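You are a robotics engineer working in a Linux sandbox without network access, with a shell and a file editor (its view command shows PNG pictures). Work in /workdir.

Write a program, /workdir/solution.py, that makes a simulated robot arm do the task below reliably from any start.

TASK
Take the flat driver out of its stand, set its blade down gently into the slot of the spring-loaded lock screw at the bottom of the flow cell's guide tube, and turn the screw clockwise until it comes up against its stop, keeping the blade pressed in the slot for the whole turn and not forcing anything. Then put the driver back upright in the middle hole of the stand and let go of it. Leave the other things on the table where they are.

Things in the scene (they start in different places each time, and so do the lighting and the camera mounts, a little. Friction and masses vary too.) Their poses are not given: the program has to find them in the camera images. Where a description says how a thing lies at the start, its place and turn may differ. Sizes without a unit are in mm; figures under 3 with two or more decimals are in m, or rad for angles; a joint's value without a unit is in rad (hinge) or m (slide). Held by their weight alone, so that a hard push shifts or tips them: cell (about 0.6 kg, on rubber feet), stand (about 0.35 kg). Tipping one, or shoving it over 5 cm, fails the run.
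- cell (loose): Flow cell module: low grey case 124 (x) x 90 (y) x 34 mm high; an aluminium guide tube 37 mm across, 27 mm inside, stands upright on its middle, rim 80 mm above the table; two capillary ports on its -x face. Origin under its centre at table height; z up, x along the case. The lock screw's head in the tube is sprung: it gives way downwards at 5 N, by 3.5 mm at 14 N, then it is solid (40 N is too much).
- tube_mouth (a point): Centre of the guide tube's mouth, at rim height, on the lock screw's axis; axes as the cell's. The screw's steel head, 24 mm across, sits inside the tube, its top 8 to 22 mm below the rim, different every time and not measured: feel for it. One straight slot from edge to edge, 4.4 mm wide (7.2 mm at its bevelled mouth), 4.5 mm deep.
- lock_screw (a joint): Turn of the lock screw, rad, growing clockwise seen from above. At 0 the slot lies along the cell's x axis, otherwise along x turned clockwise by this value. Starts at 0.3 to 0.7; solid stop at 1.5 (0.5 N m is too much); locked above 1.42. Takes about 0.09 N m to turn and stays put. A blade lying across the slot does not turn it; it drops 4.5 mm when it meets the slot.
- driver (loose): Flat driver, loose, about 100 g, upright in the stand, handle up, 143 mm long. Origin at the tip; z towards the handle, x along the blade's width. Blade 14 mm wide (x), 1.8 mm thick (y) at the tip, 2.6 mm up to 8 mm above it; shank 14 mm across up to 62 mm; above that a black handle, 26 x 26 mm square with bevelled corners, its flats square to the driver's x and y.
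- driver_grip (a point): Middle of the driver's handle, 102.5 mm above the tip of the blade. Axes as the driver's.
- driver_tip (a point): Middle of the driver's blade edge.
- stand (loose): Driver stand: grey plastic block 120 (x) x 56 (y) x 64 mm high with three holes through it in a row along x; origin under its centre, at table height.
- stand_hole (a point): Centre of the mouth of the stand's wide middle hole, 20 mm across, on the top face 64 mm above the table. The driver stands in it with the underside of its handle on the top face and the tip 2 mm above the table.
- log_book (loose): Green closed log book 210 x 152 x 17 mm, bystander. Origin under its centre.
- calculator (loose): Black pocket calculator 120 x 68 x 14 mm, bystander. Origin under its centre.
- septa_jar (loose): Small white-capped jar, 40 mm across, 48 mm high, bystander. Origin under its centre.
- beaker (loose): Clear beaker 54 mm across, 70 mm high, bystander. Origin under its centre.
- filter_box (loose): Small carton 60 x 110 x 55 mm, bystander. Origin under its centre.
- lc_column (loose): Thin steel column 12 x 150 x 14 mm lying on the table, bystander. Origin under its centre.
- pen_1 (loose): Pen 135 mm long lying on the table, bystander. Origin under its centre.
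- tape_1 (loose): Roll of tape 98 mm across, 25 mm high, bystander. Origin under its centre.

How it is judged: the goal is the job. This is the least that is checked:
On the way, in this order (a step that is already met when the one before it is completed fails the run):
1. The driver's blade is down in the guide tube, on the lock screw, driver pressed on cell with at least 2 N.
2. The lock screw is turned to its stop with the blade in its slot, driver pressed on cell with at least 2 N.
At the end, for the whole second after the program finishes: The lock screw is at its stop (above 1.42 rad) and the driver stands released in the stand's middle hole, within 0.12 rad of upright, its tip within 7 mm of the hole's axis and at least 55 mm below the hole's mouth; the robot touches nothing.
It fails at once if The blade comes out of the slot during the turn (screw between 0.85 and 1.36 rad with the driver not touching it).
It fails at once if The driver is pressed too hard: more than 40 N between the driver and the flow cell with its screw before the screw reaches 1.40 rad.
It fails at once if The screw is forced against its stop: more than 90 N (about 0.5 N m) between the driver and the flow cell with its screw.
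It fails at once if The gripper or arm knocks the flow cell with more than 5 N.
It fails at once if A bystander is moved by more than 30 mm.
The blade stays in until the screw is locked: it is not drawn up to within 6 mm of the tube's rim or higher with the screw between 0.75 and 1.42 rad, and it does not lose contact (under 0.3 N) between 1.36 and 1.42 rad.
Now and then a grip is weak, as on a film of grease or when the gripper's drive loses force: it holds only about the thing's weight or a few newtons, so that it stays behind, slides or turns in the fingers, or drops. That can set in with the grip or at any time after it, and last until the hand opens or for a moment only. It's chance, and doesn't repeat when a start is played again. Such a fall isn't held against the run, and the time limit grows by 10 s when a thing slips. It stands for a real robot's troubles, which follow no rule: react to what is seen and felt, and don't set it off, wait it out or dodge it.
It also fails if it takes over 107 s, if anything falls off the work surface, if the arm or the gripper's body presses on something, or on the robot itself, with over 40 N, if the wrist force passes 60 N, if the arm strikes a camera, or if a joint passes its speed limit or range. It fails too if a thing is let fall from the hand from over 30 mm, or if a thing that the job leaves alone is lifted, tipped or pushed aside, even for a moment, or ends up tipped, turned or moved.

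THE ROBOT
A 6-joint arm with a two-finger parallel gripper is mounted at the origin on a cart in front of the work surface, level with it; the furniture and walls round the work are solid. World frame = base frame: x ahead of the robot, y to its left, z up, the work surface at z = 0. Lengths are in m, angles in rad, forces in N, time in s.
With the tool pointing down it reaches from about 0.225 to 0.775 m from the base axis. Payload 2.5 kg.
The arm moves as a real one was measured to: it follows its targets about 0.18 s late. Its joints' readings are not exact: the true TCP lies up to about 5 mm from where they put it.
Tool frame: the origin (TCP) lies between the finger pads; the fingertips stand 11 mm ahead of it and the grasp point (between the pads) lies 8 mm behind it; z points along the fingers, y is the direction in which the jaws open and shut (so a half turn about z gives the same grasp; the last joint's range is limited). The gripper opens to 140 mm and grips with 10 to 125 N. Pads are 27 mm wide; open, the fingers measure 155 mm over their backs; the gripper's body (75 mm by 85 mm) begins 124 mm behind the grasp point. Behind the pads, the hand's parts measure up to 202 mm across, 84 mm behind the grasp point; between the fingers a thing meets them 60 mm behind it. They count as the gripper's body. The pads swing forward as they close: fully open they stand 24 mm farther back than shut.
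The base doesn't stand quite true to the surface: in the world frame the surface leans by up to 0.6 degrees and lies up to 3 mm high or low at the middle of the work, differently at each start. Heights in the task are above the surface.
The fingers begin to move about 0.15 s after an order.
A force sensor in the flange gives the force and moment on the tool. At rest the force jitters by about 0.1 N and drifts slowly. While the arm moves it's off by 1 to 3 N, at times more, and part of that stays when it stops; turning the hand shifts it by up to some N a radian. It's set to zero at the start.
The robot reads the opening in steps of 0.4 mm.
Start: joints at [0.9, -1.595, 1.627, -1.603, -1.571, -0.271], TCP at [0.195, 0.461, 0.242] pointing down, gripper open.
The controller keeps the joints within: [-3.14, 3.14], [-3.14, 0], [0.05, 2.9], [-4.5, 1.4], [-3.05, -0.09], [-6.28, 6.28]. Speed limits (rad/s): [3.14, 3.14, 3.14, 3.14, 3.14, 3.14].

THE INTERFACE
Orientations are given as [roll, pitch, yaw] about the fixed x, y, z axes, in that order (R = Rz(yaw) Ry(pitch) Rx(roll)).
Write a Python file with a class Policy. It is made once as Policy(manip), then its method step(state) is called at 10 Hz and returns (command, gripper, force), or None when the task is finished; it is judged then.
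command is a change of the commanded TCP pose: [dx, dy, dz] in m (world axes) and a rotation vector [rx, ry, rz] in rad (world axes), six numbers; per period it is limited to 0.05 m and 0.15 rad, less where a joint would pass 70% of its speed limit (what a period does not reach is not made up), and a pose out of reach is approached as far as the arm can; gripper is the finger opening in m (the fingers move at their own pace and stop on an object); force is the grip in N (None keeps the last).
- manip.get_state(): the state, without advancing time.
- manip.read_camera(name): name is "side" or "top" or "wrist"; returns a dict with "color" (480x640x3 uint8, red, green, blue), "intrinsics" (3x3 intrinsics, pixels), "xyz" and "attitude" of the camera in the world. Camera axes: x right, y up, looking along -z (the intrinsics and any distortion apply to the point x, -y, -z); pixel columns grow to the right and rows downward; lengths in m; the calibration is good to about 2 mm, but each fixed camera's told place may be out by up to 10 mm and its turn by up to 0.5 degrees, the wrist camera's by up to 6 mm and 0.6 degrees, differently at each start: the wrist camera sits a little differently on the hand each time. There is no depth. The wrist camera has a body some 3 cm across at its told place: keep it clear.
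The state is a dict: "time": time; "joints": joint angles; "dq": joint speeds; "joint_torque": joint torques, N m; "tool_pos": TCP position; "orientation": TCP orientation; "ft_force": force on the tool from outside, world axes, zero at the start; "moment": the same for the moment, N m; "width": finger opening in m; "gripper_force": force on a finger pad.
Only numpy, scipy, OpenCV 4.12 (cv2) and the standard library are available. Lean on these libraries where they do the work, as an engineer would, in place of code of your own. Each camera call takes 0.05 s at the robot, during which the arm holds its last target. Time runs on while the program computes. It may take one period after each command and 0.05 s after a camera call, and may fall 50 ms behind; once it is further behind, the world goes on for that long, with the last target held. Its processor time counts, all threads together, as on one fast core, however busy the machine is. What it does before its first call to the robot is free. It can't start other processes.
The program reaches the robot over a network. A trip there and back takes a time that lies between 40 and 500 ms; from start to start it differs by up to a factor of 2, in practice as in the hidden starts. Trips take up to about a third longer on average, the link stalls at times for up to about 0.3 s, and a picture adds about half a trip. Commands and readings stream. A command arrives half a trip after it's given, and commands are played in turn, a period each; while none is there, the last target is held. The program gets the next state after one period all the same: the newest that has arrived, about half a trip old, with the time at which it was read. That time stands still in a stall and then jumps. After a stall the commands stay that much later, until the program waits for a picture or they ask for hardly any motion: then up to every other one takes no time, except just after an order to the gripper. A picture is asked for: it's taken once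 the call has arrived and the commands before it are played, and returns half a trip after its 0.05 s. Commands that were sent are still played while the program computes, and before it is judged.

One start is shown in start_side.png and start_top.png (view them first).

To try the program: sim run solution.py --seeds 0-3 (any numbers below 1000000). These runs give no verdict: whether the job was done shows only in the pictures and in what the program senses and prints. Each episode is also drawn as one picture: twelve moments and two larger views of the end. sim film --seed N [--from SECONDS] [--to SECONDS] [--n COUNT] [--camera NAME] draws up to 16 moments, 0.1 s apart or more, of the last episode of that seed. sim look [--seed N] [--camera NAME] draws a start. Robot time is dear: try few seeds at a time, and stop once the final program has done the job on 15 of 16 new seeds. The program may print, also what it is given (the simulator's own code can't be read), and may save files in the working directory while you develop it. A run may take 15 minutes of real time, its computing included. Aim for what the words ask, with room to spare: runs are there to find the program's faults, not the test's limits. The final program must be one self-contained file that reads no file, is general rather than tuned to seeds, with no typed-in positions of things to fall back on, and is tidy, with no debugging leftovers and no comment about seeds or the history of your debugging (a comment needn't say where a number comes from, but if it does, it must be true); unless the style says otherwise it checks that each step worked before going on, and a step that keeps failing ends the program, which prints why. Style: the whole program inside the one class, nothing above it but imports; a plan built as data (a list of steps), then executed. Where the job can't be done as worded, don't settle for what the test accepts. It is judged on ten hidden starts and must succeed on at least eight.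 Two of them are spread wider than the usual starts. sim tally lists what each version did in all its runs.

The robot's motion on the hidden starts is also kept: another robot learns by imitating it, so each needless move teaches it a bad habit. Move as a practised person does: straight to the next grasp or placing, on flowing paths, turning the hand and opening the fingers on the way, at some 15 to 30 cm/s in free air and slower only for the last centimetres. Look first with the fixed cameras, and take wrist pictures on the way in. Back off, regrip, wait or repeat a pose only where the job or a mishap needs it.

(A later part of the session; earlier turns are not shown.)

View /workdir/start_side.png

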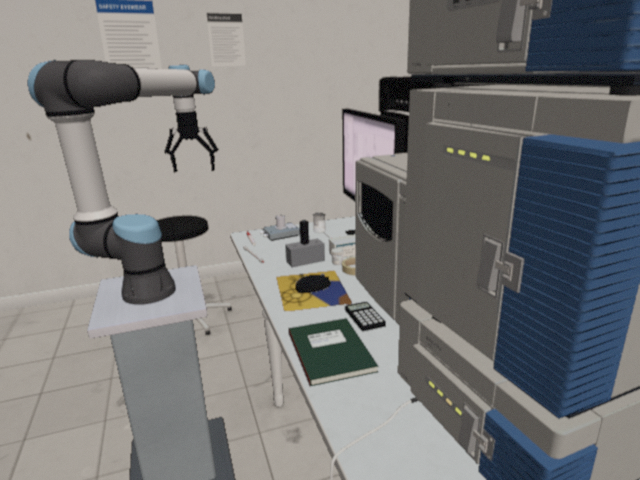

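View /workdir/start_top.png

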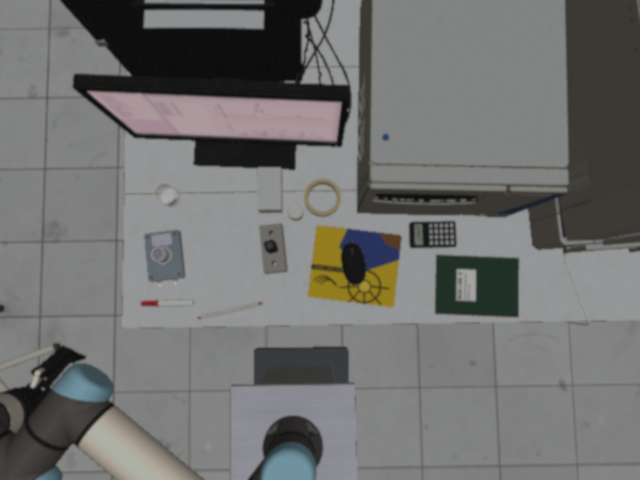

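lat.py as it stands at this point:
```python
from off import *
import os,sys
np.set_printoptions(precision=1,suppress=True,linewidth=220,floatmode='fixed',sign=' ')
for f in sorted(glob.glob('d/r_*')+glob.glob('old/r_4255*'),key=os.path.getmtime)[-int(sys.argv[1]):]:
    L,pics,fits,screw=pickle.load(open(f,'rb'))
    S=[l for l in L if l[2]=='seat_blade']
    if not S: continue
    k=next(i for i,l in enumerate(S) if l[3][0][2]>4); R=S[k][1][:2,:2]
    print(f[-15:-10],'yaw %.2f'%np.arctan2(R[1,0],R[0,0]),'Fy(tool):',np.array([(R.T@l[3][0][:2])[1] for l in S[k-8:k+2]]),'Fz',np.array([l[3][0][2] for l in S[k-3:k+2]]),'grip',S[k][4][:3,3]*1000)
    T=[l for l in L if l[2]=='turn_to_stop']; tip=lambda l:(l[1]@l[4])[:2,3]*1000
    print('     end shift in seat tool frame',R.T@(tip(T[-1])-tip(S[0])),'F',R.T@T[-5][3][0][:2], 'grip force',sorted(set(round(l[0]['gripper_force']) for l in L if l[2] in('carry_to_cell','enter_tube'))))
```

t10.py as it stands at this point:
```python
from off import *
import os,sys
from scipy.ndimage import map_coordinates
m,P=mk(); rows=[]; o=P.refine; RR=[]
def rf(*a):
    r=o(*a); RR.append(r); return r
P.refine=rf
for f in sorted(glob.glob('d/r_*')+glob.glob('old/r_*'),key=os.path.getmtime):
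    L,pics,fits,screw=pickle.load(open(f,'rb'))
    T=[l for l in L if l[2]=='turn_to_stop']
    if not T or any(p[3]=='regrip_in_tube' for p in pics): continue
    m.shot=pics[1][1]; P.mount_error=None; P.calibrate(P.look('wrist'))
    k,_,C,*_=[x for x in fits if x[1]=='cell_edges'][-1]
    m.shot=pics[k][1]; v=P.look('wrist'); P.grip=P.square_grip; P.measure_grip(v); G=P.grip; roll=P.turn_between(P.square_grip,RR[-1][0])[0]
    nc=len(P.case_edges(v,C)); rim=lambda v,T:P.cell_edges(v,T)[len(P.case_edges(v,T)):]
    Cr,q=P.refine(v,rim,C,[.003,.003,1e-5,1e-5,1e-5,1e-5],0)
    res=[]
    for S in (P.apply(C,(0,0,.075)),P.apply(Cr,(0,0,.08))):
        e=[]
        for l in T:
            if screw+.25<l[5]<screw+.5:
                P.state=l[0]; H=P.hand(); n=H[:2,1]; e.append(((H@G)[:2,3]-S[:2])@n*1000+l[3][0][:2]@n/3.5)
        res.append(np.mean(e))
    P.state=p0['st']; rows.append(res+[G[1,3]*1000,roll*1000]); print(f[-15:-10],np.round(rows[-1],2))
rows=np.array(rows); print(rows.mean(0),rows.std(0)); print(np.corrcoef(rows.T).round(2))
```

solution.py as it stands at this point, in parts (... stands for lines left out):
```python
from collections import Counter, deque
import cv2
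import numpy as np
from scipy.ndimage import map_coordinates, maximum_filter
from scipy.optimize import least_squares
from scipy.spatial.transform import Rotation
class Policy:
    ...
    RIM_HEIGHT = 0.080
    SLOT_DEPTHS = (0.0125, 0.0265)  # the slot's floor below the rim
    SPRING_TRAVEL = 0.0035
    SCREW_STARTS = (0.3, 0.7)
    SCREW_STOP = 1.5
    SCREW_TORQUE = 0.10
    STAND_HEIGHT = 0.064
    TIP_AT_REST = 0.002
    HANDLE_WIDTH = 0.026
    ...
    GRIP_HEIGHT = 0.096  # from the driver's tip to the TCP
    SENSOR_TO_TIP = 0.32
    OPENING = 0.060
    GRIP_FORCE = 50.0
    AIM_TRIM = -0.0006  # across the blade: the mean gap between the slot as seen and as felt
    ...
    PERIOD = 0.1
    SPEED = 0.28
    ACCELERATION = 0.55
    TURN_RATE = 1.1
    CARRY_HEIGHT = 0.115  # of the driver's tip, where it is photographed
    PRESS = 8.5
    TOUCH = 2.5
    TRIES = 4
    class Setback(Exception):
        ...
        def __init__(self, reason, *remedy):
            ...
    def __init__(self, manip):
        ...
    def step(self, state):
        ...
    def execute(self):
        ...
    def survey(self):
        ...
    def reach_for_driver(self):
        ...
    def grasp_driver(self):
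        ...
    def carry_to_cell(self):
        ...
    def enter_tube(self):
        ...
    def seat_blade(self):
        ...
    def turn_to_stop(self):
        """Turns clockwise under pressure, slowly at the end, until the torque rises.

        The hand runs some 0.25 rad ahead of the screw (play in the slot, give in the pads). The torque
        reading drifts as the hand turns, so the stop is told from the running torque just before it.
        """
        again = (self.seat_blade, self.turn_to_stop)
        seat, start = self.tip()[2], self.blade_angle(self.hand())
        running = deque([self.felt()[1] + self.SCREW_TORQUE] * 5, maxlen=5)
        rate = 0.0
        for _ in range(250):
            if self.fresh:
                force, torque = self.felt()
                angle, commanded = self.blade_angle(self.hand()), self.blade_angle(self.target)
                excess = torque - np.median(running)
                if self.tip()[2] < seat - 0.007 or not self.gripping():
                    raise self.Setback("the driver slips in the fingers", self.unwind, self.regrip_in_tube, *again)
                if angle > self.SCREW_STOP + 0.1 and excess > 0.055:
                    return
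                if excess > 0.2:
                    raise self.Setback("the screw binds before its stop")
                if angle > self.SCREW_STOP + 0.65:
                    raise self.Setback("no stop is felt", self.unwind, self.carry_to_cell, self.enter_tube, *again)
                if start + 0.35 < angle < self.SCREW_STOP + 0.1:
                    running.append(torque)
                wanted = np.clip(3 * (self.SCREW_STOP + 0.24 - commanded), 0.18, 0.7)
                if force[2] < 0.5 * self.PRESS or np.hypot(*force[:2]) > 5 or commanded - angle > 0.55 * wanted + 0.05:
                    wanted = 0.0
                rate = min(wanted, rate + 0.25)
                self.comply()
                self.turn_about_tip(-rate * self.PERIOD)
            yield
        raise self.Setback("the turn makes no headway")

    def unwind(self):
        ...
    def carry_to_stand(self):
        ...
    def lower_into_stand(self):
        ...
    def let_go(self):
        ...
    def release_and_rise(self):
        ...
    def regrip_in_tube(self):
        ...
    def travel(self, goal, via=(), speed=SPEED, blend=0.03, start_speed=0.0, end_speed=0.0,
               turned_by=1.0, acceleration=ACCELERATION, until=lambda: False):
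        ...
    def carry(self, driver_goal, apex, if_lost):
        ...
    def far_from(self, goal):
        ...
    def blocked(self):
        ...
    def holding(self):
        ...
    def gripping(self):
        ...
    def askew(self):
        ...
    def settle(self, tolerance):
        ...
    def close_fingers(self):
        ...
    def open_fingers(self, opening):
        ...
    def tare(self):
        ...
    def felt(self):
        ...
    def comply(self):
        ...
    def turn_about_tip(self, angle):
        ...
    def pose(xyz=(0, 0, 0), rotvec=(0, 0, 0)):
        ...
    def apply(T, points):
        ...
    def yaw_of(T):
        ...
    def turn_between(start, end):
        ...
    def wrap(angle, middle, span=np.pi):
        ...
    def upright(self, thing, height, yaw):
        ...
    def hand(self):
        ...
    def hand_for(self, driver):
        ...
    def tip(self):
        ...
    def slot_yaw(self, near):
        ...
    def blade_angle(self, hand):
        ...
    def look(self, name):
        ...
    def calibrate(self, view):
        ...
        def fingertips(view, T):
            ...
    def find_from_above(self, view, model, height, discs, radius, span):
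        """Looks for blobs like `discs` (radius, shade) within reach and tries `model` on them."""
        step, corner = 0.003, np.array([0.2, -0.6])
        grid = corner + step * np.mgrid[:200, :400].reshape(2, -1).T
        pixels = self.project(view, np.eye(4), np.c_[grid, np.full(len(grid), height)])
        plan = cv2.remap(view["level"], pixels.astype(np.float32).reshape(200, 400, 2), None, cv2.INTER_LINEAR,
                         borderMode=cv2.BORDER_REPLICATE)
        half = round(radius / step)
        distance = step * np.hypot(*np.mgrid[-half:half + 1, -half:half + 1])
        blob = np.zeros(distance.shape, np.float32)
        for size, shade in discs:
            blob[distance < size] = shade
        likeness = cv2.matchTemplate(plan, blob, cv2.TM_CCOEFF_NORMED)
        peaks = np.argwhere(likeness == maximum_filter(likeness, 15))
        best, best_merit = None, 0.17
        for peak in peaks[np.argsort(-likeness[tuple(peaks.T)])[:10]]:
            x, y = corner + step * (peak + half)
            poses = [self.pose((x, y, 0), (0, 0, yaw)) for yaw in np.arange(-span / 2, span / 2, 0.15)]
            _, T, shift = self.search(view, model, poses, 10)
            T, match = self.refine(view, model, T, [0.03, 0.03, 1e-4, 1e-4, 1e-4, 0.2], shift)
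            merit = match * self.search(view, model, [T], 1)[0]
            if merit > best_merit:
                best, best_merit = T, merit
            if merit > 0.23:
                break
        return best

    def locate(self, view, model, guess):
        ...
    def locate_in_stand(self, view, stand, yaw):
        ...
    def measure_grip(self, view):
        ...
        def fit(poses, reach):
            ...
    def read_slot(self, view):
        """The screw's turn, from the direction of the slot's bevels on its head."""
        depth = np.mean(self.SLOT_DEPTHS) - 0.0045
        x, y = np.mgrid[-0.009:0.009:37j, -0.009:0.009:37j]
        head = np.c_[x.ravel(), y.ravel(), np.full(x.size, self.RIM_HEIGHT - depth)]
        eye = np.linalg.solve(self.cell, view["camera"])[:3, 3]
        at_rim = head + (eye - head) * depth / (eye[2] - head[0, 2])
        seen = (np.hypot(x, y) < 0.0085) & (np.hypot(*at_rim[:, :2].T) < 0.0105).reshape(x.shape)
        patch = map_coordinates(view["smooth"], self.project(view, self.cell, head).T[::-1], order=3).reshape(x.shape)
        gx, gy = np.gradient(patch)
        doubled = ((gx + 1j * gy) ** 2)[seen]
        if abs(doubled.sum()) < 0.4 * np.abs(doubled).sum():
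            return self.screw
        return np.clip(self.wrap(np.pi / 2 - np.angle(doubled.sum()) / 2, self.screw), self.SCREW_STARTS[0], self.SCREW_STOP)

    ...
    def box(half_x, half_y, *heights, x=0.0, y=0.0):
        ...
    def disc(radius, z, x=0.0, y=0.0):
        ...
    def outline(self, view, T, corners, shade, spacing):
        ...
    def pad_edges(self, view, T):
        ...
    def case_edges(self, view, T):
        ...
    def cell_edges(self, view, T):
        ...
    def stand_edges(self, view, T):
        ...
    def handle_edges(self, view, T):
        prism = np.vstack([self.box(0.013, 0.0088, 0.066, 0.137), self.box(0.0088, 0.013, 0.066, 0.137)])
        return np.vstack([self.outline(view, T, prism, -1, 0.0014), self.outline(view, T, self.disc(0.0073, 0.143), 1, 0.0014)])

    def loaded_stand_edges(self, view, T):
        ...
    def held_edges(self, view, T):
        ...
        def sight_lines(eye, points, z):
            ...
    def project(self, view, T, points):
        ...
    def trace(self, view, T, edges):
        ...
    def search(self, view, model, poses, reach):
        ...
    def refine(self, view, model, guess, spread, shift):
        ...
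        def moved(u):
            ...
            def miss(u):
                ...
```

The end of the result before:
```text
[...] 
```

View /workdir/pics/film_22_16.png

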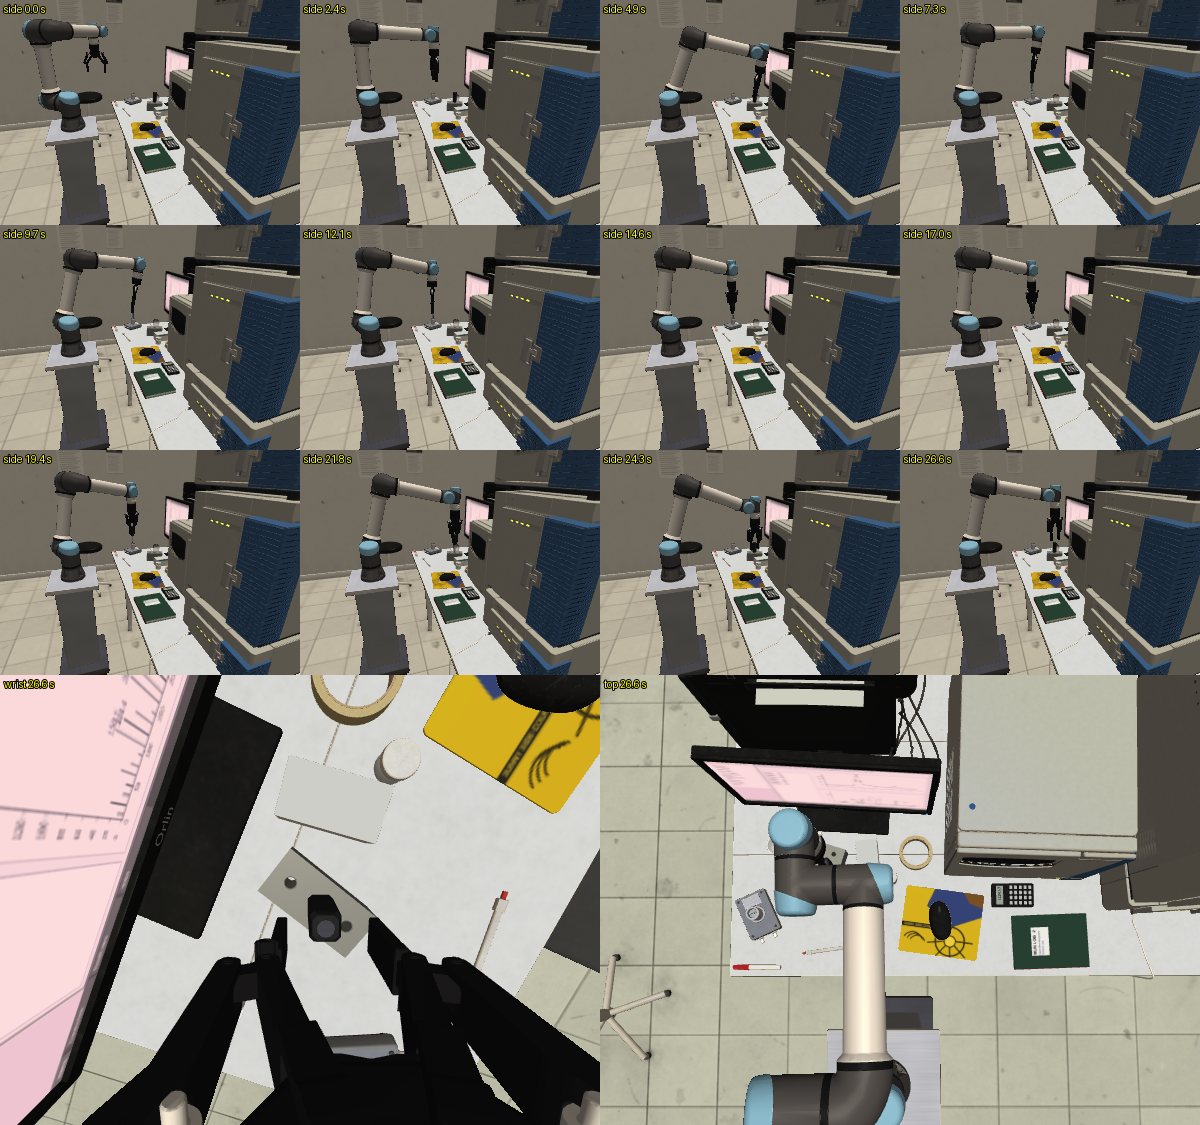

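```bash
cd /workdir; python3 - <<'E'
s=open('solution.py').read()
def sub(a,b,n=1):
    global s
    assert s.count(a)==n,(a,s.count(a)); s=s.replace(a,b)
sub("        rate = 0.0\n","        rate = excess = 0.0\n")
sub("excess = torque - np.median(running)","earlier, excess = excess, torque - np.median(running)")
sub("if angle > self.SCREW_STOP + 0.1 and excess > 0.055:","if angle > self.SCREW_STOP + 0.17 and min(earlier, excess) > 0.048:")
open('solution.py','w').write(s)
E
cat > chk.txt <<'E'

Logged = Policy
class Policy(Logged):
    def let_go(s):
        yield from super().let_go()
        C=s.cell; s0=s.screw
        g=s.upright(C,.12,s.yaw_of(s.target))@s.pose((-.06,-.02,0))@np.linalg.inv(s.square_grip)
        yield from s.travel(g,via=[s.target[:3,3]+(0,0,.05)])
        v=s.look('wrist'); n=len(s.fits); s.cell=s.locate(v,s.cell_edges,C); del s.fits[n:]; s.SCREW_STOP=2; s.screw=1.2
        print('CHECK screw now %.3f cell moved'%s.read_slot(v),((s.cell[:2,3]-C[:2,3])*1000).round(1),'turned %.3f'%(s.yaw_of(s.cell)-s.yaw_of(C))); s.screw=s0
E
mv d/r_* old; cat solution.py wrap.txt chk.txt > dev3.py; sim run dev3.py --seeds 18-25 | grep -v -e drawn -e printed; python3 sm.py 8 | grep screw; python3 lat.py 8 | grep Fy
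```

```text
seed 18: ran (25.36 s, 0.33 s of it while the program computed)
  peaks (forces smoothed over 0.04 s; joint_speed as a share of its limit): {'wrist_N': 9.13, 'joint_speed': 0.22}
    CHECK screw now 1.508 cell moved [-0.9 -0.7] turned -0.002
    The screw is at its stop and the driver is back in the stand.
    log 37651_23392 screw 0.65 loade:0.87 case_:0.94 finge:1.00 stand:0.77 handl:0.95 held_:0.95 cell_:0.92 held_:0.97 stand:0.95 handl:0.99
seed 19: ran (23.06 s, 0.28 s of it while the program computed)
  peaks (forces smoothed over 0.04 s; joint_speed as a share of its limit): {'wrist_N': 10.73, 'joint_speed': 0.25}
    CHECK screw now 1.498 cell moved [-1.5 -1. ] turned -0.004
    The screw is at its stop and the driver is back in the stand.
    log 39162_23389 screw 0.50 loade:0.80 case_:0.89 finge:1.00 stand:0.76 handl:0.91 held_:0.97 cell_:0.89 held_:0.98 stand:0.94 handl:1.00
seed 20: ran (24.3 s, 0.17 s of it while the program computed)
  peaks (forces smoothed over 0.04 s; joint_speed as a share of its limit): {'wrist_N': 15.81, 'joint_speed': 0.23}
    CHECK screw now 1.514 cell moved [0.6 0.3] turned -0.001
    The screw is at its stop and the driver is back in the stand.
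    log 41434_23403 screw 0.61 loade:0.09 loade:0.69 case_:0.94 finge:1.00 stand:0.79 handl:1.00 held_:0.91 cell_:0.88 held_:0.80 stand:0.81 handl:1.00
seed 21: ran (25.22 s, 0.33 s of it while the program computed)
  peaks (forces smoothed over 0.04 s; joint_speed as a share of its limit): {'wrist_N': 8.42, 'joint_speed': 0.25}
    CHECK screw now 1.562 cell moved [-0.7  0.5] turned -0.001
    The screw is at its stop and the driver is back in the stand.
    log 42888_23400 screw 0.47 loade:0.85 case_:0.90 finge:1.00 stand:0.69 handl:0.91 held_:0.99 cell_:0.86 held_:0.98 stand:0.83 handl:0.81
seed 22: ran (27.25 s, 0.13 s of it while the program computed)
  peaks (forces smoothed over 0.04 s; joint_speed as a share of its limit): {'wrist_N': 10.82, 'joint_speed': 0.23}
    CHECK screw now 1.564 cell moved [-1.7 -0.5] turned -0.001
    The screw is at its stop and the driver is back in the stand.
    log 42194_23458 screw 0.49 loade:0.58 case_:0.91 finge:1.00 stand:0.83 handl:1.00 held_:0.96 cell_:0.92 held_:0.99 stand:0.79 handl:0.98
seed 23: ran (24.85 s, 0.17 s of it while the program computed)
  peaks (forces smoothed over 0.04 s; joint_speed as a share of its limit): {'wrist_N': 8.64, 'joint_speed': 0.34}
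    CHECK screw now 1.511 cell moved [0.3 0.4] turned -0.002
    The screw is at its stop and the driver is back in the stand.
    log 39513_23452 screw 0.59 loade:0.71 case_:0.30 case_:0.93 finge:1.00 stand:0.79 handl:1.00 held_:0.94 cell_:0.89 held_:0.96 stand:0.92 handl:1.00
seed 24: ran (25.33 s, 0.31 s of it while the program computed)
  peaks (forces smoothed over 0.04 s; joint_speed as a share of its limit): {'wrist_N': 9.02, 'joint_speed': 0.22}
    CHECK screw now 1.604 cell moved [-0.9 -0.3] turned -0.004
    The screw is at its stop and the driver is back in the stand.
    log 40526_23455 screw 0.51 loade:0.76 case_:0.96 finge:1.00 stand:0.75 handl:0.86 held_:0.90 cell_:0.86 held_:0.99 stand:0.86 handl:0.92
seed 25: ran (24.16 s, 0.33 s of it while the program computed)
  peaks (forces smoothed over 0.04 s; joint_speed as a share of its limit): {'wrist_N': 13.09, 'joint_speed': 0.3}
    CHECK screw now 1.504 cell moved [-1.6 -1.1] turned -0.001
    The screw is at its stop and the driver is back in the stand.
    log 40861_23472 screw 0.35 loade:0.63 case_:0.93 finge:0.99 stand:0.82 handl:1.00 held_:0.87 cell_:0.91 held_:0.95 stand:0.95 handl:0.98
8 run
39162 screw 0.50 Fz 7.0..9.3 lat 3.7 amax 1.81 tq peak 0.18 run 0.10 depth 14.3 shift [-1.5 -1.4 -0.5] place 11.1 held [  0.1  -0.2 102.0] [  0.1  -0.2 101.2] relyaw -0.27 end [-0.3  1.3]
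37651 screw 0.65 Fz 8.1..10.4 lat 2.8 amax 1.78 tq peak 0.14 run 0.09 depth 25.3 shift [-0.5 -0.5 -0.4] place 9.2 held [  0.3  -0.2 101.1] [  0.3  -0.3 100.9] relyaw 0.13 end [-0.5  0.9]
42888 screw 0.47 Fz 8.1..9.6 lat 1.7 amax 1.79 tq peak 0.15 run 0.09 depth 24.6 shift [-1.0 -0.8 -0.5] place 10.5 held [-1.0  0.6 99.3] [-1.1  0.6 99.7] relyaw -0.06 end [1.0 0.2]
41434 screw 0.61 Fz 7.3..9.8 lat 2.8 amax 1.81 tq peak 0.19 run 0.11 depth 26.1 shift [ 1.5  1.0 -0.8] place 16.8 held [ 0.5 -0.3 97.5] [ 0.6 -0.0 96.3] relyaw 0.09 end [0.0 0.6]
39513 screw 0.59 Fz 7.7..9.3 lat 2.4 amax 1.85 tq peak 0.22 run 0.13 depth 16.9 shift [ 0.8 -0.5 -0.4] place 9.9 held [ 0.2  0.6 98.7] [ 0.4  0.4 99.0] relyaw -0.03 end [0.4 0.9]
40526 screw 0.51 Fz 6.8..10.7 lat 2.5 amax 1.80 tq peak 0.15 run 0.07 depth 27.6 shift [-0.1  0.5 -0.8] place 9.1 held [ 0.9 -0.5 97.4] [ 0.9 -0.9 98.2] relyaw -0.07 end [-1.8  0.5]
42194 screw 0.49 Fz 8.0..9.7 lat 2.8 amax 1.77 tq peak 0.13 run 0.07 depth 28.2 shift [-1.0 -1.0 -0.1] place 10.7 held [-0.2  0.3 98.5] [-0.1  0.3 98.7] relyaw 0.30 end [0.7 0.4]
40861 screw 0.35 Fz 7.3..9.8 lat 2.7 amax 1.80 tq peak 0.16 run 0.10 depth 25.9 shift [-1.9 -1.2 -0.4] place 14.1 held [-0.6  0.2 96.8] [-0.9  0.1 98.0] relyaw 0.18 end [0.8 0.3]
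39162 yaw -0.33 Fy(tool): [ 0.1  0.1  0.1  0.1  0.1  0.1  0.1  0.7  1.4  1.7] Fz [ 0.7  0.1  3.1  5.3  6.5] grip [  0.1  -0.2 102.0]
37651 yaw -0.54 Fy(tool): [ 0.1  0.0  0.0  0.1  0.1  0.1  0.1  0.1  1.5  1.7] Fz [-0.2 -0.4  0.7  5.1  6.5] grip [  0.3  -0.2 101.1]
42888 yaw -0.57 Fy(tool): [ 0.1  0.1  0.0  0.0 -0.1 -0.4 -0.8 -1.2  0.0  0.4] Fz [ 0.3  0.5  0.8  4.9  6.0] grip [-1.0  0.6 99.3]
41434 yaw -0.43 Fy(tool): [ 0.1  0.1  0.0  0.1  0.1 -0.5 -1.0 -1.5 -1.3 -0.6] Fz [ 1.0  1.1  0.9  4.1  6.1] grip [ 0.5 -0.3 97.5]
39513 yaw -0.94 Fy(tool): [ 0.1  0.1  0.1  0.0  0.1  0.2  0.1 -0.1  1.2  1.7] Fz [-0.6 -0.2  0.1  4.9  5.3] grip [  0.2   0.6  98.7]
40526 yaw -0.41 Fy(tool): [ 0.1  0.1  0.1  0.1  0.1  0.1  0.1  0.1  1.0] Fz [ 0.1  0.1  0.5  6.1] grip [ 0.9 -0.5 97.4]
42194 yaw -0.28 Fy(tool): [ 0.1  0.0  0.1  0.1  0.0  0.1  0.1  0.1  0.5  1.0] Fz [ 0.1  0.1  0.6  4.4  5.9] grip [-0.2  0.3 98.5]
40861 yaw -0.47 Fy(tool): [ 0.1  0.1  0.1  0.1  0.1  0.0  0.0  0.1  1.2  1.5] Fz [-0.5 -0.3  0.2  4.9  6.3] grip [-0.6  0.2 96.8]
```

```bash
cd /workdir; python3 t10.py | tail -15 | head -11; sed -n 1,400p solution.py; awk 'length>120{print FILENAME": "FNR": "length}' solution.py; wc -l solution.py
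```

```text
39611 [ 1.28  1.05 -0.83  9.46]
38634 [0.49 0.48 0.02 5.17]
39162 [ 2.12  1.93 -0.17  5.64]
37651 [ 1.37  1.26 -0.17  6.07]
42888 [ 0.06  0.44  0.64 -2.76]
41434 [-1.19 -1.31 -0.28  6.17]
39513 [-0.22  0.01  0.6  -1.32]
40526 [ 1.18  1.04 -0.48  5.76]
42194 [0.67 0.78 0.31 1.  ]
40861 [1.17 1.3  0.21 0.03]
[ 0.6563  0.7302 -0.0326  3.452 ] [0.7229 0.6935 0.3845 3.6286]
from collections import Counter, deque

import cv2
import numpy as np
from scipy.ndimage import map_coordinates, maximum_filter
from scipy.optimize import least_squares
from scipy.spatial.transform import Rotation


class Policy:
    """Locks the flow cell's screw with the flat driver and puts the driver back.

    Poses are 4x4 matrices and units are SI. Whatever takes robot time is a generator
    that updates self.target and yields once per control period.
    """

    # The scene.
    RIM_HEIGHT = 0.080
    SLOT_DEPTHS = (0.0125, 0.0265)  # the slot's floor below the rim
    SPRING_TRAVEL = 0.0035
    SCREW_STARTS = (0.3, 0.7)
    SCREW_STOP = 1.5
    SCREW_TORQUE = 0.10
    STAND_HEIGHT = 0.064
    TIP_AT_REST = 0.002
    HANDLE_WIDTH = 0.026

    # The hand.
    GRIP_HEIGHT = 0.096  # from the driver's tip to the TCP
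    SENSOR_TO_TIP = 0.32
    OPENING = 0.060
    GRIP_FORCE = 50.0
    AIM_TRIM = -0.0006  # across the blade: the mean gap between the slot as seen and as felt

    # Motion and touch.
    PERIOD = 0.1
    SPEED = 0.28
    ACCELERATION = 0.55
    TURN_RATE = 1.1
    CARRY_HEIGHT = 0.115  # of the driver's tip, where it is photographed
    PRESS = 8.5
    TOUCH = 2.5
    TRIES = 4

    class Setback(Exception):
        """A step did not work; `remedy` names the steps that put it right."""

        def __init__(self, reason, *remedy):
            super().__init__(reason)
            self.remedy = remedy

    def __init__(self, manip):
        cv2.setNumThreads(1)
        self.manip = manip
        self.state = manip.get_state()
        self.fresh = True
        self.wrenches = deque(maxlen=4)
        self.zero = np.zeros(6)
        self.target = self.hand()
        self.sent = self.target.copy()
        self.opening = self.state["width"]
        self.square_grip = self.pose((0, 0, self.GRIP_HEIGHT), (np.pi, 0, 0))
        self.grip = self.square_grip  # the driver in the tool frame
        self.mount = self.mount_error = None  # the wrist camera in the tool frame
        self.cell = self.stand = self.driver = None
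        self.screw = np.mean(self.SCREW_STARTS)
        self.plan = [
            self.survey,
            self.reach_for_driver,
            self.grasp_driver,
            self.carry_to_cell,
            self.enter_tube,
            self.seat_blade,
            self.turn_to_stop,
            self.unwind,
            self.carry_to_stand,
            self.lower_into_stand,
            self.let_go,
        ]
        self.script = self.execute()

    def step(self, state):
        self.fresh = state["time"] > self.state["time"]
        self.state = state
        self.wrenches.append(np.r_[state["ft_force"], state["moment"]])
        try:
            next(self.script)
        except StopIteration:
            return None
        command = np.r_[self.target[:3, 3] - self.sent[:3, 3], self.turn_between(self.sent, self.target)]
        self.sent = self.target.copy()
        return command, self.opening, self.GRIP_FORCE

    def execute(self):
        """Works through the plan; a setback's remedy is put in front of what is left."""
        steps, failures = deque(self.plan), Counter()
        while steps:
            action = steps.popleft()
            try:
                yield from action()
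            except self.Setback as setback:
                failures[action] += 1
                print(f"{self.state['time']:.1f} s, {action.__name__}: {setback}")
                if failures[action] >= self.TRIES or not setback.remedy:
                    print(f"Giving up at {action.__name__}: {setback}")
                    return
                steps.extendleft(reversed(setback.remedy))
        print("The screw is at its stop and the driver is back in the stand.")

    # ------------------------------------------------------------------ steps

    def survey(self):
        """Finds cell and stand from above and calibrates the wrist camera on the open fingers."""
        top, wrist = self.look("top"), self.look("wrist")
        self.stand = self.find_from_above(top, self.loaded_stand_edges, 0.11, [(0.015, -1)], 0.030, np.pi)
        self.cell = self.find_from_above(top, self.case_edges, 0.034, [(0.055, -1), (0.020, -0.5)], 0.085, 2 * np.pi)
        if self.stand is None or self.cell is None:
            raise self.Setback("the stand and the cell are not both in view", self.survey)
        self.driver = self.upright(self.stand, self.TIP_AT_REST, self.yaw_of(self.stand))
        self.calibrate(wrist)
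        yield from ()

    def reach_for_driver(self):
        """Flies over the stand and measures how the driver stands in it."""
        self.opening = self.OPENING
        goal = self.driver @ self.pose((-0.008, 0, 0.086)) @ np.linalg.inv(self.square_grip)
        yield from self.travel(goal, via=[goal[:3, 3] + (0, 0, 0.035)] if self.far_from(goal) else [], blend=0.15)
        view = self.look("wrist")
        stand = self.locate(view, self.stand_edges, self.stand)
        driver = None if stand is None else self.locate_in_stand(view, stand, self.yaw_of(self.driver))
        if driver is None:
            raise self.Setback("the driver is not seen in the stand", self.reach_for_driver)
        self.cell[:3, 3] += stand[:3, 3] - self.stand[:3, 3]  # the top camera's error is common to both
        self.stand, self.driver = stand, driver

    def grasp_driver(self):
        goal = self.driver @ np.linalg.inv(self.square_grip)
        yield from self.travel(goal, via=[goal[:3, 3] + (0, 0, 0.055)], speed=0.15, blend=0.04, turned_by=0.6)
        yield from self.settle(0.008)
        yield from self.close_fingers()
        if not self.gripping():
            raise self.Setback("no firm grip on the handle", self.release_and_rise, self.reach_for_driver, self.grasp_driver)

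    def carry_to_cell(self):
        """Draws the driver out, brings it beside the tube and measures both in one picture."""
        yaw = self.slot_yaw(self.yaw_of(self.driver))
        beside = self.upright(self.cell, self.CARRY_HEIGHT, yaw) @ self.pose((-0.010, -0.024, 0))
        view = yield from self.carry(beside, 0.150, (self.reach_for_driver, self.grasp_driver, self.carry_to_cell))
        cell = self.locate(view, self.cell_edges, self.cell)
        if cell is None:
            raise self.Setback("the cell is not recognised", self.carry_to_cell)
        self.cell = cell
        self.screw = self.read_slot(view)

    def enter_tube(self):
        """Lowers the blade into the tube, lined up with the slot, to just above the highest screw head."""
        self.tare()
        aim = self.upright(self.cell, self.RIM_HEIGHT - 0.005, self.slot_yaw(self.yaw_of(self.target)))
        inside = self.hand_for(aim @ self.pose((0, self.AIM_TRIM, 0)))
        arrived = yield from self.travel(inside, via=[inside[:3, 3] + (0, 0, 0.030)], speed=0.10, blend=0.02,
                                         end_speed=0.008, turned_by=0.6, acceleration=0.15, until=self.blocked)
        if not arrived:
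            self.target = self.hand()
            raise self.Setback("the blade has met something", self.carry_to_cell, self.enter_tube)
        self.tare()

    def seat_blade(self):
        """Feels for the bottom of the slot and presses on it."""
        lowest = self.cell[2, 3] + self.RIM_HEIGHT - self.SLOT_DEPTHS[1] - self.SPRING_TRAVEL - 0.005
        firm = 0
        for _ in range(120):
            if self.fresh:
                self.comply()
                force, _ = self.felt()
                if force[2] > self.TOUCH:
                    lowest = max(lowest, self.tip()[2] - 0.009)
                firm = firm + 1 if force[2] > 0.7 * self.PRESS else 0
                if firm >= 2 and np.hypot(*force[:2]) < 3:
                    if self.askew():
                        raise self.Setback("the driver has shifted in the fingers", self.regrip_in_tube, self.seat_blade)
                    return
                if self.tip()[2] < lowest:
                    break
            yield
        raise self.Setback("the driver does not take the pressure", self.regrip_in_tube, self.seat_blade)

    def turn_to_stop(self):
        """Turns clockwise under pressure, slowly at the end, until the torque rises.

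        The hand runs some 0.25 rad ahead of the screw (play in the slot, give in the pads). The torque
        reading drifts as the hand turns, so the stop is told from the running torque just before it.
        """
        again = (self.seat_blade, self.turn_to_stop)
        seat, start = self.tip()[2], self.blade_angle(self.hand())
        running = deque([self.felt()[1] + self.SCREW_TORQUE] * 5, maxlen=5)
        rate = excess = 0.0
        for _ in range(250):
            if self.fresh:
                force, torque = self.felt()
                angle, commanded = self.blade_angle(self.hand()), self.blade_angle(self.target)
                earlier, excess = excess, torque - np.median(running)
                if self.tip()[2] < seat - 0.007 or not self.gripping():
                    raise self.Setback("the driver slips in the fingers", self.unwind, self.regrip_in_tube, *again)
                if angle > self.SCREW_STOP + 0.17 and min(earlier, excess) > 0.048:
                    return
                if excess > 0.2:
                    raise self.Setback("the screw binds before its stop")
                if angle > self.SCREW_STOP + 0.65:
                    raise self.Setback("no stop is felt", self.unwind, self.carry_to_cell, self.enter_tube, *again)
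                if start + 0.35 < angle < self.SCREW_STOP + 0.1:
                    running.append(torque)
                wanted = np.clip(3 * (self.SCREW_STOP + 0.24 - commanded), 0.18, 0.7)
                if force[2] < 0.5 * self.PRESS or np.hypot(*force[:2]) > 5 or commanded - angle > 0.55 * wanted + 0.05:
                    wanted = 0.0
                rate = min(wanted, rate + 0.25)
                self.comply()
                self.turn_about_tip(-rate * self.PERIOD)
            yield
        raise self.Setback("the turn makes no headway")

    def unwind(self):
        """Takes the twist off the blade by turning back within the slot's play."""
        back = self.blade_angle(self.target) - self.blade_angle(self.hand()) + 0.13
        for share in (0.3, 0.4, 0.3):
            self.turn_about_tip(share * back)
            yield

    def carry_to_stand(self):
        """Draws the driver out, brings it just short of the stand's hole and measures both."""
        yaw = self.yaw_of(self.target)
        short = self.upright(self.stand, self.CARRY_HEIGHT - 0.010, yaw) @ self.pose((-0.014, 0, 0))
        view = yield from self.carry(short, 0.135, ())
        stand = self.locate(view, self.stand_edges, self.stand)
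        if stand is None:
            raise self.Setback("the stand is not recognised", self.carry_to_stand)
        self.stand = stand

    def lower_into_stand(self):
        """Lowers the driver into the middle hole until its handle rests on the stand."""
        self.tare()
        self.driver = self.upright(self.stand, self.TIP_AT_REST, self.yaw_of(self.target))
        rest = self.hand_for(self.driver)
        mouth, near = (self.pose((0, 0, height)) @ rest for height in (0.052, 0.0012))
        arrived = yield from self.travel(mouth, via=[mouth[:3, 3] + (0, 0, 0.040)], speed=0.10, blend=0.02,
                                         end_speed=0.08, turned_by=0.5, acceleration=0.2, until=self.blocked)
        if arrived:
            arrived = yield from self.travel(near, speed=0.12, start_speed=0.08, end_speed=0.005,
                                             acceleration=0.25, until=self.blocked)
        if not arrived:
            self.target = self.hand()
            if self.tip()[2] < self.stand[2, 3] + self.STAND_HEIGHT - 0.010 and self.felt()[0][2] > self.TOUCH:
                return  # the driver had slid down in the fingers and is home early
            raise self.Setback("the blade has met something", self.carry_to_stand, self.lower_into_stand)
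        for _ in range(80):
            if self.fresh:
                height = self.state["tool_pos"][2]
                if self.felt()[0][2] > self.TOUCH and height < rest[2, 3] + 0.005 or height < rest[2, 3] - 0.007:
                    self.target[2, 3] = height + 0.0005
                    return
                if height - self.target[2, 3] < 0.0012:
                    self.target[2, 3] -= 0.003 * self.PERIOD
            yield
        raise self.Setback("the driver does not go down the hole", self.carry_to_stand, self.lower_into_stand)

    def let_go(self):
        """Releases the driver, lifts the hand clear and checks that the driver stands in the hole."""
        yield from self.release_and_rise()
        if self.locate_in_stand(self.look("wrist"), self.stand, self.yaw_of(self.driver)) is None:
            raise self.Setback("the driver does not stand in the hole")

    # Steps that only a mishap calls for.

    def release_and_rise(self):
        yield from self.open_fingers(self.OPENING)
        yield from self.travel(self.pose((0, 0, 0.075)) @ self.target, speed=0.2)

    def regrip_in_tube(self):
        """Eases the fingers off the handle while the driver stands on its blade, and grips it afresh."""
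        if not self.holding():
            raise self.Setback("the driver has left the fingers")
        self.measure_grip(self.look("wrist"))
        driver = self.upright(self.target @ self.grip, 0, self.yaw_of(self.target))
        yield from self.open_fingers(self.HANDLE_WIDTH + 0.006)
        yield from self.travel(driver @ np.linalg.inv(self.square_grip), speed=0.06)
        yield from self.settle(0.002)
        yield from self.close_fingers()
        if not self.gripping():
            raise self.Setback("no firm grip on the handle", self.regrip_in_tube)

    # ------------------------------------------------------- motion and touch

    def travel(self, goal, via=(), speed=SPEED, blend=0.03, start_speed=0.0, end_speed=0.0,
               turned_by=1.0, acceleration=ACCELERATION, until=lambda: False):
        """Moves the hand to `goal`, rounding the corners at `via` and turning on the way.

        Returns False if `until` cut the move short.
        """
        start = self.target.copy()
        corners = [start[:3, 3], *via, goal[:3, 3]]
        path = [corners[0]]
        t = np.linspace(0, 1, 12)[:, None]
        for before, corner, after in zip(corners, corners[1:], corners[2:]):
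            enter, leave = (corner + (end - corner) * min(0.9, blend / (np.linalg.norm(end - corner) + 1e-9))
                            for end in (before, after))
            path.extend((1 - t) ** 2 * enter + 2 * t * (1 - t) * corner + t ** 2 * leave)
        path = np.array([*path, corners[-1]])
        run = np.r_[0, np.cumsum(np.linalg.norm(np.diff(path, axis=0), axis=1) + 1e-9)]
        s = np.linspace(0, run[-1], 200)
        pace = np.sqrt(np.minimum(start_speed ** 2 + 2 * acceleration * s, end_speed ** 2 + 2 * acceleration * s[::-1]))
        pace = np.minimum(pace, speed)
        clock = np.r_[0, np.cumsum(2 * np.diff(s) / (pace[1:] + pace[:-1]))]
        turn = self.turn_between(start, goal)
        duration = max(clock[-1], 1.5 * np.linalg.norm(turn) / (self.TURN_RATE * turned_by))
        for share in np.linspace(0, 1, int(np.ceil(duration / self.PERIOD)) + 1)[1:]:
            if until():
                return False
            done = np.interp(share * clock[-1], clock, s)
            turned = min(1.0, share / turned_by)
            self.target = self.pose(rotvec=turn * turned ** 2 * (3 - 2 * turned)) @ start
            self.target[:3, 3] = [np.interp(done, run, axis) for axis in path.T]
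            yield
        return True

    def carry(self, driver_goal, apex, if_lost):
        """Lifts the driver straight up, swings it to `driver_goal` and returns a picture taken there.

        The swing's corner, with the tip at `apex`, is high enough for a driver that has slid down in the fingers.
        """
        for _ in range(self.TRIES):
            goal, tip_height = self.hand_for(driver_goal), (self.target @ self.grip)[2, 3]
            swing = self.far_from(goal) or tip_height < self.RIM_HEIGHT + 0.010
            via = [self.target[:3, 3] + (0, 0, max(0.0, apex - tip_height))] if swing else []
            if not (yield from self.travel(goal, via=via, blend=0.04, until=lambda: not self.holding())):
                raise self.Setback("the driver has left the fingers", *if_lost)
            view, expected = self.look("wrist"), self.grip[:3, 3]
            if self.measure_grip(view) and np.linalg.norm(self.grip[:3, 3] - expected) < 0.010:
                return view
            yield
        raise self.Setback("the driver is not seen to sit still in the fingers")

    def far_from(self, goal):
        return np.linalg.norm(goal[:2, 3] - self.target[:2, 3]) > 0.06

    def blocked(self):
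        force, _ = self.felt()
        return force[2] > 6 or np.hypot(*force[:2]) > 3

    def holding(self):
        """Whether the handle is between the fingers, if only corner to corner."""
        return -0.005 < self.state["width"] - self.HANDLE_WIDTH < 0.007

    def gripping(self):
        """Whether the pads press firmly on the handle's flats."""
        return abs(self.state["width"] - self.HANDLE_WIDTH) < 0.003 and self.state["gripper_force"] > 0.5 * self.GRIP_FORCE

    def askew(self):
        """Whether the driver has slid or tilted too far in the fingers to turn the screw with."""
        slide = self.grip[2, 3] - self.GRIP_HEIGHT
        return abs(slide) > 0.012 or np.linalg.norm(self.turn_between(self.square_grip, self.grip)) > 0.04

    def settle(self, tolerance):
        for _ in range(20):
            if np.linalg.norm(self.state["tool_pos"] - self.target[:3, 3]) < tolerance:
                return
            yield

    def close_fingers(self):
        self.opening, self.grip = 0.0, self.square_grip
        for _ in range(15):
            yield
            if self.gripping():
                return

    def open_fingers(self, opening):
        self.opening = opening
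        for _ in range(20):
            yield
            if self.state["width"] > self.HANDLE_WIDTH + 0.004:
                return

    def tare(self):
        self.zero = np.mean(self.wrenches, axis=0)

    def felt(self):
        """Force on the driver's tip and the torque resisting a clockwise turn.

        The sideways force is taken from the moments, which drift far less for it.
        """
        wrench = self.wrenches[-1] - self.zero
        return np.array([-wrench[4] / self.SENSOR_TO_TIP, wrench[3] / self.SENSOR_TO_TIP, wrench[2]]), wrench[5]

    def comply(self):
        """One period of pressing the blade down while giving way sideways."""
        force, _ = self.felt()
        self.target[:2, 3] += np.clip(4e-5 * (force[:2] - np.clip(force[:2], -0.4, 0.4)), -3e-4, 3e-4)
        if force[2] > self.TOUCH:
            self.target[2, 3] += np.clip(5e-5 * (force[2] - self.PRESS), -3e-4, 6e-4)
        elif self.state["tool_pos"][2] - self.target[2, 3] < 0.0025:
            self.target[2, 3] -= 0.007 * self.PERIOD

solution.py: 142: 125
solution.py: 180: 121
solution.py: 354: 123
solution.py: 553: 125
solution.py: 605: 128
689 solution.py
```

```bash
cd /workdir; python3 - <<'E'
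s=open('solution.py').read()
def sub(a,b,n=1):
    global s
    assert s.count(a)==n,(a,s.count(a)); s=s.replace(a,b)
sub('''"no firm grip on the handle", self.release_and_rise, self.reach_for_driver, self.grasp_driver)''','''"no firm grip on the handle",
                               self.release_and_rise, self.reach_for_driver, self.grasp_driver)''')
sub('"the driver has shifted in the fingers", self.regrip','"the driver sits askew in the fingers", self.regrip')
sub('''"the driver sits askew in the fingers", self.regrip''','''"the driver sits askew", self.regrip''')
sub('''        return abs(self.state["width"] - self.HANDLE_WIDTH) < 0.003 and self.state["gripper_force"] > 0.5 * self.GRIP_FORCE
''','''        square = abs(self.state["width"] - self.HANDLE_WIDTH) < 0.003
        return square and self.state["gripper_force"] > 0.5 * self.GRIP_FORCE
''')
sub('''        return np.clip(self.wrap(np.pi / 2 - np.angle(doubled.sum()) / 2, self.screw), self.SCREW_STARTS[0], self.SCREW_STOP)
''','''        turn = self.wrap(np.pi / 2 - np.angle(doubled.sum()) / 2, self.screw)
        return np.clip(turn, self.SCREW_STARTS[0], self.SCREW_STOP)
''')
sub('''        return np.vstack([self.outline(view, T, prism, -1, 0.0014), self.outline(view, T, self.disc(0.0073, 0.143), 1, 0.0014)])
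''','''        cap = self.disc(0.0073, 0.143)
        return np.vstack([self.outline(view, T, prism, -1, 0.0014), self.outline(view, T, cap, 1, 0.0014)])
''')
sub('''                if self.felt()[0][2] > self.TOUCH and height < rest[2, 3] + 0.005 or height < rest[2, 3] - 0.007:
''','''                resting = self.felt()[0][2] > self.TOUCH and height < rest[2, 3] + 0.005
                if resting or height < rest[2, 3] - 0.007:  # a weak grip slides past without any force
''')
sub('''                wanted = np.clip(3 * (self.SCREW_STOP + 0.24 - commanded), 0.18, 0.7)
                if force[2] < 0.5 * self.PRESS or np.hypot(*force[:2]) > 5 or commanded - angle > 0.55 * wanted + 0.05:
''','''                wanted = np.clip(3 * (self.SCREW_STOP + 0.24 - commanded), 0.18, 0.7)
                lagging = commanded - angle > 0.55 * wanted + 0.05
                if lagging or force[2] < 0.5 * self.PRESS or np.hypot(*force[:2]) > 5:
''')
sub('''        self.mount = self.mount_error = None  # the wrist camera in the tool frame
''','''        self.mount = None  # the wrist camera in the tool frame
        self.mount_error = None  # from its told pose to its true one
''')
sub('''        self.fresh = True
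''','''        self.fresh = True  # False while the link stalls
''')
sub('''        """Looks for blobs like `discs` (radius, shade) within reach and tries `model` on them."""
''','''        """The pose of a thing anywhere within reach, or None.

        Candidates are blobs at `height` that look like the concentric `discs` (radius, shade) on a plain
        ground out to `radius`; `model` is tried on each, turned through `span`.
        """
''')
sub('''    def grasp_driver(self):
''','''    def grasp_driver(self):
        """Grips the handle with the jaws closing across the blade's thickness."""
''')
sub("    SCREW_TORQUE = 0.10\n","    SCREW_TORQUE = 0.10  # to keep it turning, with a little to spare\n")
sub("    PRESS = 8.5\n    TOUCH = 2.5\n","    PRESS = 8.5  # within the travel of the screw's spring\n    TOUCH = 2.5\n")
open('solution.py','w').write(s)
E
awk 'length>120{print FNR": "length}' solution.py; sed -n '405,$p' solution.py | head -150; sim run solution.py --seeds 2000-2007 | grep -v printed
```

```text
            self.target[2, 3] -= 0.007 * self.PERIOD

    def turn_about_tip(self, angle):
        tip = (self.target @ self.grip)[:3, 3]
        self.target = self.pose(tip, (0, 0, angle)) @ self.pose(-tip) @ self.target

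    # --------------------------------------------------------------- geometry

    @staticmethod
    def pose(xyz=(0, 0, 0), rotvec=(0, 0, 0)):
        T = np.eye(4)
        T[:3, :3], T[:3, 3] = cv2.Rodrigues(np.array(rotvec, float))[0], xyz
        return T

    @staticmethod
    def apply(T, points):
        return np.asarray(points) @ T[:3, :3].T + T[:3, 3]

    @staticmethod
    def yaw_of(T):
        return np.arctan2(T[1, 0], T[0, 0])

    @staticmethod
    def turn_between(start, end):
        return Rotation.from_matrix(end[:3, :3] @ start[:3, :3].T).as_rotvec()

    @staticmethod
    def wrap(angle, middle, span=np.pi):
        """`angle`, changed by whole spans to lie nearest to `middle`."""
        return middle + (angle - middle + span / 2) % span - span / 2

    def upright(self, thing, height, yaw):
        """A vertical frame on `thing`'s axis."""
        return self.pose(self.apply(thing, (0, 0, height)), (0, 0, yaw))

    def hand(self):
        return self.pose(self.state["tool_pos"], Rotation.from_euler("xyz", self.state["orientation"]).as_rotvec())

    def hand_for(self, driver):
        return driver @ np.linalg.inv(self.grip)

    def tip(self):
        return (self.hand() @ self.grip)[:3, 3]

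    def slot_yaw(self, near):
        return self.wrap(self.yaw_of(self.cell) - self.screw, near)

    def blade_angle(self, hand):
        """The blade's turn, counted like the screw's."""
        return self.wrap(self.yaw_of(self.cell) - self.yaw_of(hand @ self.grip), 1.2)

    # ----------------------------------------------------------------- seeing

    def look(self, name):
        shot = self.manip.read_camera(name)
        camera = self.pose(shot["xyz"], Rotation.from_euler("xyz", shot["attitude"]).as_rotvec())
        camera[:3, 1:3] *= -1
        if name == "wrist" and self.mount_error is not None:
            camera = camera @ self.mount_error
        smooth = cv2.GaussianBlur(shot["color"].astype(np.float32) @ np.full(3, 1 / 3, np.float32), (0, 0), 0.6)
        level = cv2.log(smooth + 20)
        return {"smooth": smooth, "level": level, "K": np.asarray(shot["intrinsics"]), "camera": camera,
                "gx": cv2.Sobel(level, -1, 1, 0, scale=1 / 8), "gy": cv2.Sobel(level, -1, 0, 1, scale=1 / 8)}

    def calibrate(self, view):
        """Corrects the wrist camera's told mount so that the fingertips appear where they are."""
        told = np.linalg.solve(self.hand(), view["camera"])
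        tool = np.linalg.inv(told)
        view = {**view, "camera": np.eye(4)}

        def fingertips(view, T):
            edges = self.pad_edges(view, T @ tool)
            return np.c_[self.apply(tool, edges[:, :3]), edges[:, 3:6] @ tool[:3, :3].T, edges[:, 6]]

        _, T, shift = self.search(view, fingertips, [self.pose((0, 0, z)) for z in (-0.004, 0, 0.004)], 16)
        T, match = self.refine(view, fingertips, T, [0.003] * 3 + [0.005] * 3, shift)
        if match < 0.6:
            raise self.Setback("the fingertips are not recognised", self.survey)
        self.mount_error = np.linalg.inv(T)
        self.mount = told @ self.mount_error

    def find_from_above(self, view, model, height, discs, radius, span):
        """The pose of a thing anywhere within reach, or None.

        Candidates are blobs at `height` that look like the concentric `discs` (radius, shade) on a plain
        ground out to `radius`; `model` is tried on each, turned through `span`.
        """
        step, corner = 0.003, np.array([0.2, -0.6])
        grid = corner + step * np.mgrid[:200, :400].reshape(2, -1).T
        pixels = self.project(view, np.eye(4), np.c_[grid, np.full(len(grid), height)])
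        plan = cv2.remap(view["level"], pixels.astype(np.float32).reshape(200, 400, 2), None, cv2.INTER_LINEAR,
                         borderMode=cv2.BORDER_REPLICATE)
        half = round(radius / step)
        distance = step * np.hypot(*np.mgrid[-half:half + 1, -half:half + 1])
        blob = np.zeros(distance.shape, np.float32)
        for size, shade in discs:
            blob[distance < size] = shade
        likeness = cv2.matchTemplate(plan, blob, cv2.TM_CCOEFF_NORMED)
        peaks = np.argwhere(likeness == maximum_filter(likeness, 15))
        best, best_merit = None, 0.17
        for peak in peaks[np.argsort(-likeness[tuple(peaks.T)])[:10]]:
            x, y = corner + step * (peak + half)
            poses = [self.pose((x, y, 0), (0, 0, yaw)) for yaw in np.arange(-span / 2, span / 2, 0.15)]
            _, T, shift = self.search(view, model, poses, 10)
            T, match = self.refine(view, model, T, [0.03, 0.03, 1e-4, 1e-4, 1e-4, 0.2], shift)
            merit = match * self.search(view, model, [T], 1)[0]
            if merit > best_merit:
                best, best_merit = T, merit
            if merit > 0.23:
                break
        return best

    def locate(self, view, model, guess):
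        """The pose of a thing on the table near `guess`, or None."""
        poses = [guess @ self.pose(rotvec=(0, 0, yaw)) for yaw in np.linspace(-0.12, 0.12, 5)]
        _, T, shift = self.search(view, model, poses, 24)
        T, match = self.refine(view, model, T, [0.02, 0.02, 0.003, 0.003, 0.003, 0.2], shift)
        return T if match > 0.45 else None

    def locate_in_stand(self, view, stand, yaw):
        """The pose of the driver standing in the middle hole, its blade nearer to `yaw` than across it, or None."""
        poses = [self.upright(stand, self.TIP_AT_REST, yaw + turn) for turn in np.linspace(-0.7, 0.7, 11)]
        _, T, shift = self.search(view, self.handle_edges, poses, 7)
        T, match = self.refine(view, self.handle_edges, T, [0.004, 0.004, 5e-4, 0.001, 0.001, 0.2], shift)
        return self.upright(T, 0, self.yaw_of(T)) if match > 0.5 else None

    def measure_grip(self, view):
        """Updates how the driver sits between the pads; False if it is not seen there."""
        view = {**view, "camera": self.mount}

        def fit(poses, reach):
            _, T, shift = self.search(view, self.held_edges, poses, reach)
            return self.refine(view, self.held_edges, T, [0.003, 0.002, 0.01, 0.01, 0.03, 0.05], shift)

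        T, match = fit([self.grip], 4)
        if match < 0.7:
            T, match = fit([self.pose(rotvec=(0, tilt, 0)) @ self.pose((0, 0, slide)) @ self.square_grip
                            for slide in np.arange(-0.024, 0.056, 0.004) for tilt in np.linspace(-0.5, 0.5, 21)], 8)
        if match < 0.5:
            return False
        tilt = self.turn_between(self.square_grip, T)[1]
        self.grip = self.pose(rotvec=(0, tilt if abs(tilt) > 0.04 else 0, 0)) @ self.square_grip
        self.grip[:3, 3] = T[:3, 3]
        return True

    def read_slot(self, view):
        """The screw's turn, from the direction of the slot's bevels on its head."""
        depth = np.mean(self.SLOT_DEPTHS) - 0.0045
        x, y = np.mgrid[-0.009:0.009:37j, -0.009:0.009:37j]
        head = np.c_[x.ravel(), y.ravel(), np.full(x.size, self.RIM_HEIGHT - depth)]
seed 2000: ran (22.39 s, 0.07 s of it while the program computed)
  peaks (forces smoothed over 0.04 s; joint_speed as a share of its limit): {'wrist_N': 7.65, 'joint_speed': 0.23}
    The screw is at its stop and the driver is back in the stand.
seed 2001: ran (21.92 s, 0.08 s of it while the program computed)
  peaks (forces smoothed over 0.04 s; joint_speed as a share of its limit): {'wrist_N': 8.59, 'joint_speed': 0.22}
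    The screw is at its stop and the driver is back in the stand.
seed 2002: ran (22.13 s, 0.2 s of it while the program computed)
  peaks (forces smoothed over 0.04 s; joint_speed as a share of its limit): {'wrist_N': 8.22, 'joint_speed': 0.32}
    The screw is at its stop and the driver is back in the stand.
seed 2003: ran (23.12 s, 0.07 s of it while the program computed)
  peaks (forces smoothed over 0.04 s; joint_speed as a share of its limit): {'wrist_N': 12.26, 'joint_speed': 0.22}
    The screw is at its stop and the driver is back in the stand.
seed 2004: ran (22.85 s, 0.15 s of it while the program computed)
  peaks (forces smoothed over 0.04 s; joint_speed as a share of its limit): {'wrist_N': 11.6, 'joint_speed': 0.43}
    The screw is at its stop and the driver is back in the stand.
seed 2005: ran (21.3 s, 0.23 s of it while the program computed)
  peaks (forces smoothed over 0.04 s; joint_speed as a share of its limit): {'wrist_N': 9.04, 'joint_speed': 0.22}
    The screw is at its stop and the driver is back in the stand.
seed 2006: ran (5.39 s, 1.67 s of it while the program computed)
  peaks (forces smoothed over 0.04 s; joint_speed as a share of its limit): {'wrist_N': 0.02, 'joint_speed': 0.0}
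    0.0 s, survey: the stand and the cell are not both in view
    0.0 s, survey: the stand and the cell are not both in view
    0.0 s, survey: the stand and the cell are not both in view
    0.0 s, survey: the stand and the cell are not both in view
    Giving up at survey: the stand and the cell are not both in view
seed 2007: ran (21.07 s, 0.09 s of it while the program computed)
  peaks (forces smoothed over 0.04 s; joint_speed as a share of its limit): {'wrist_N': 9.02, 'joint_speed': 0.27}
    The screw is at its stop and the driver is back in the stand.
seed 2000 drawn, picture: /workdir/pics/film_39_2000.png
seed 2001 drawn, picture: /workdir/pics/film_39_2001.png
seed 2002 drawn, picture: /workdir/pics/film_39_2002.png
seed 2003 drawn, picture: /workdir/pics/film_39_2003.png
seed 2004 drawn, picture: /workdir/pics/film_39_2004.png
seed 2005 drawn, picture: /workdir/pics/film_39_2005.png
seed 2007 drawn, picture: /workdir/pics/film_39_2007.png
8 run
```

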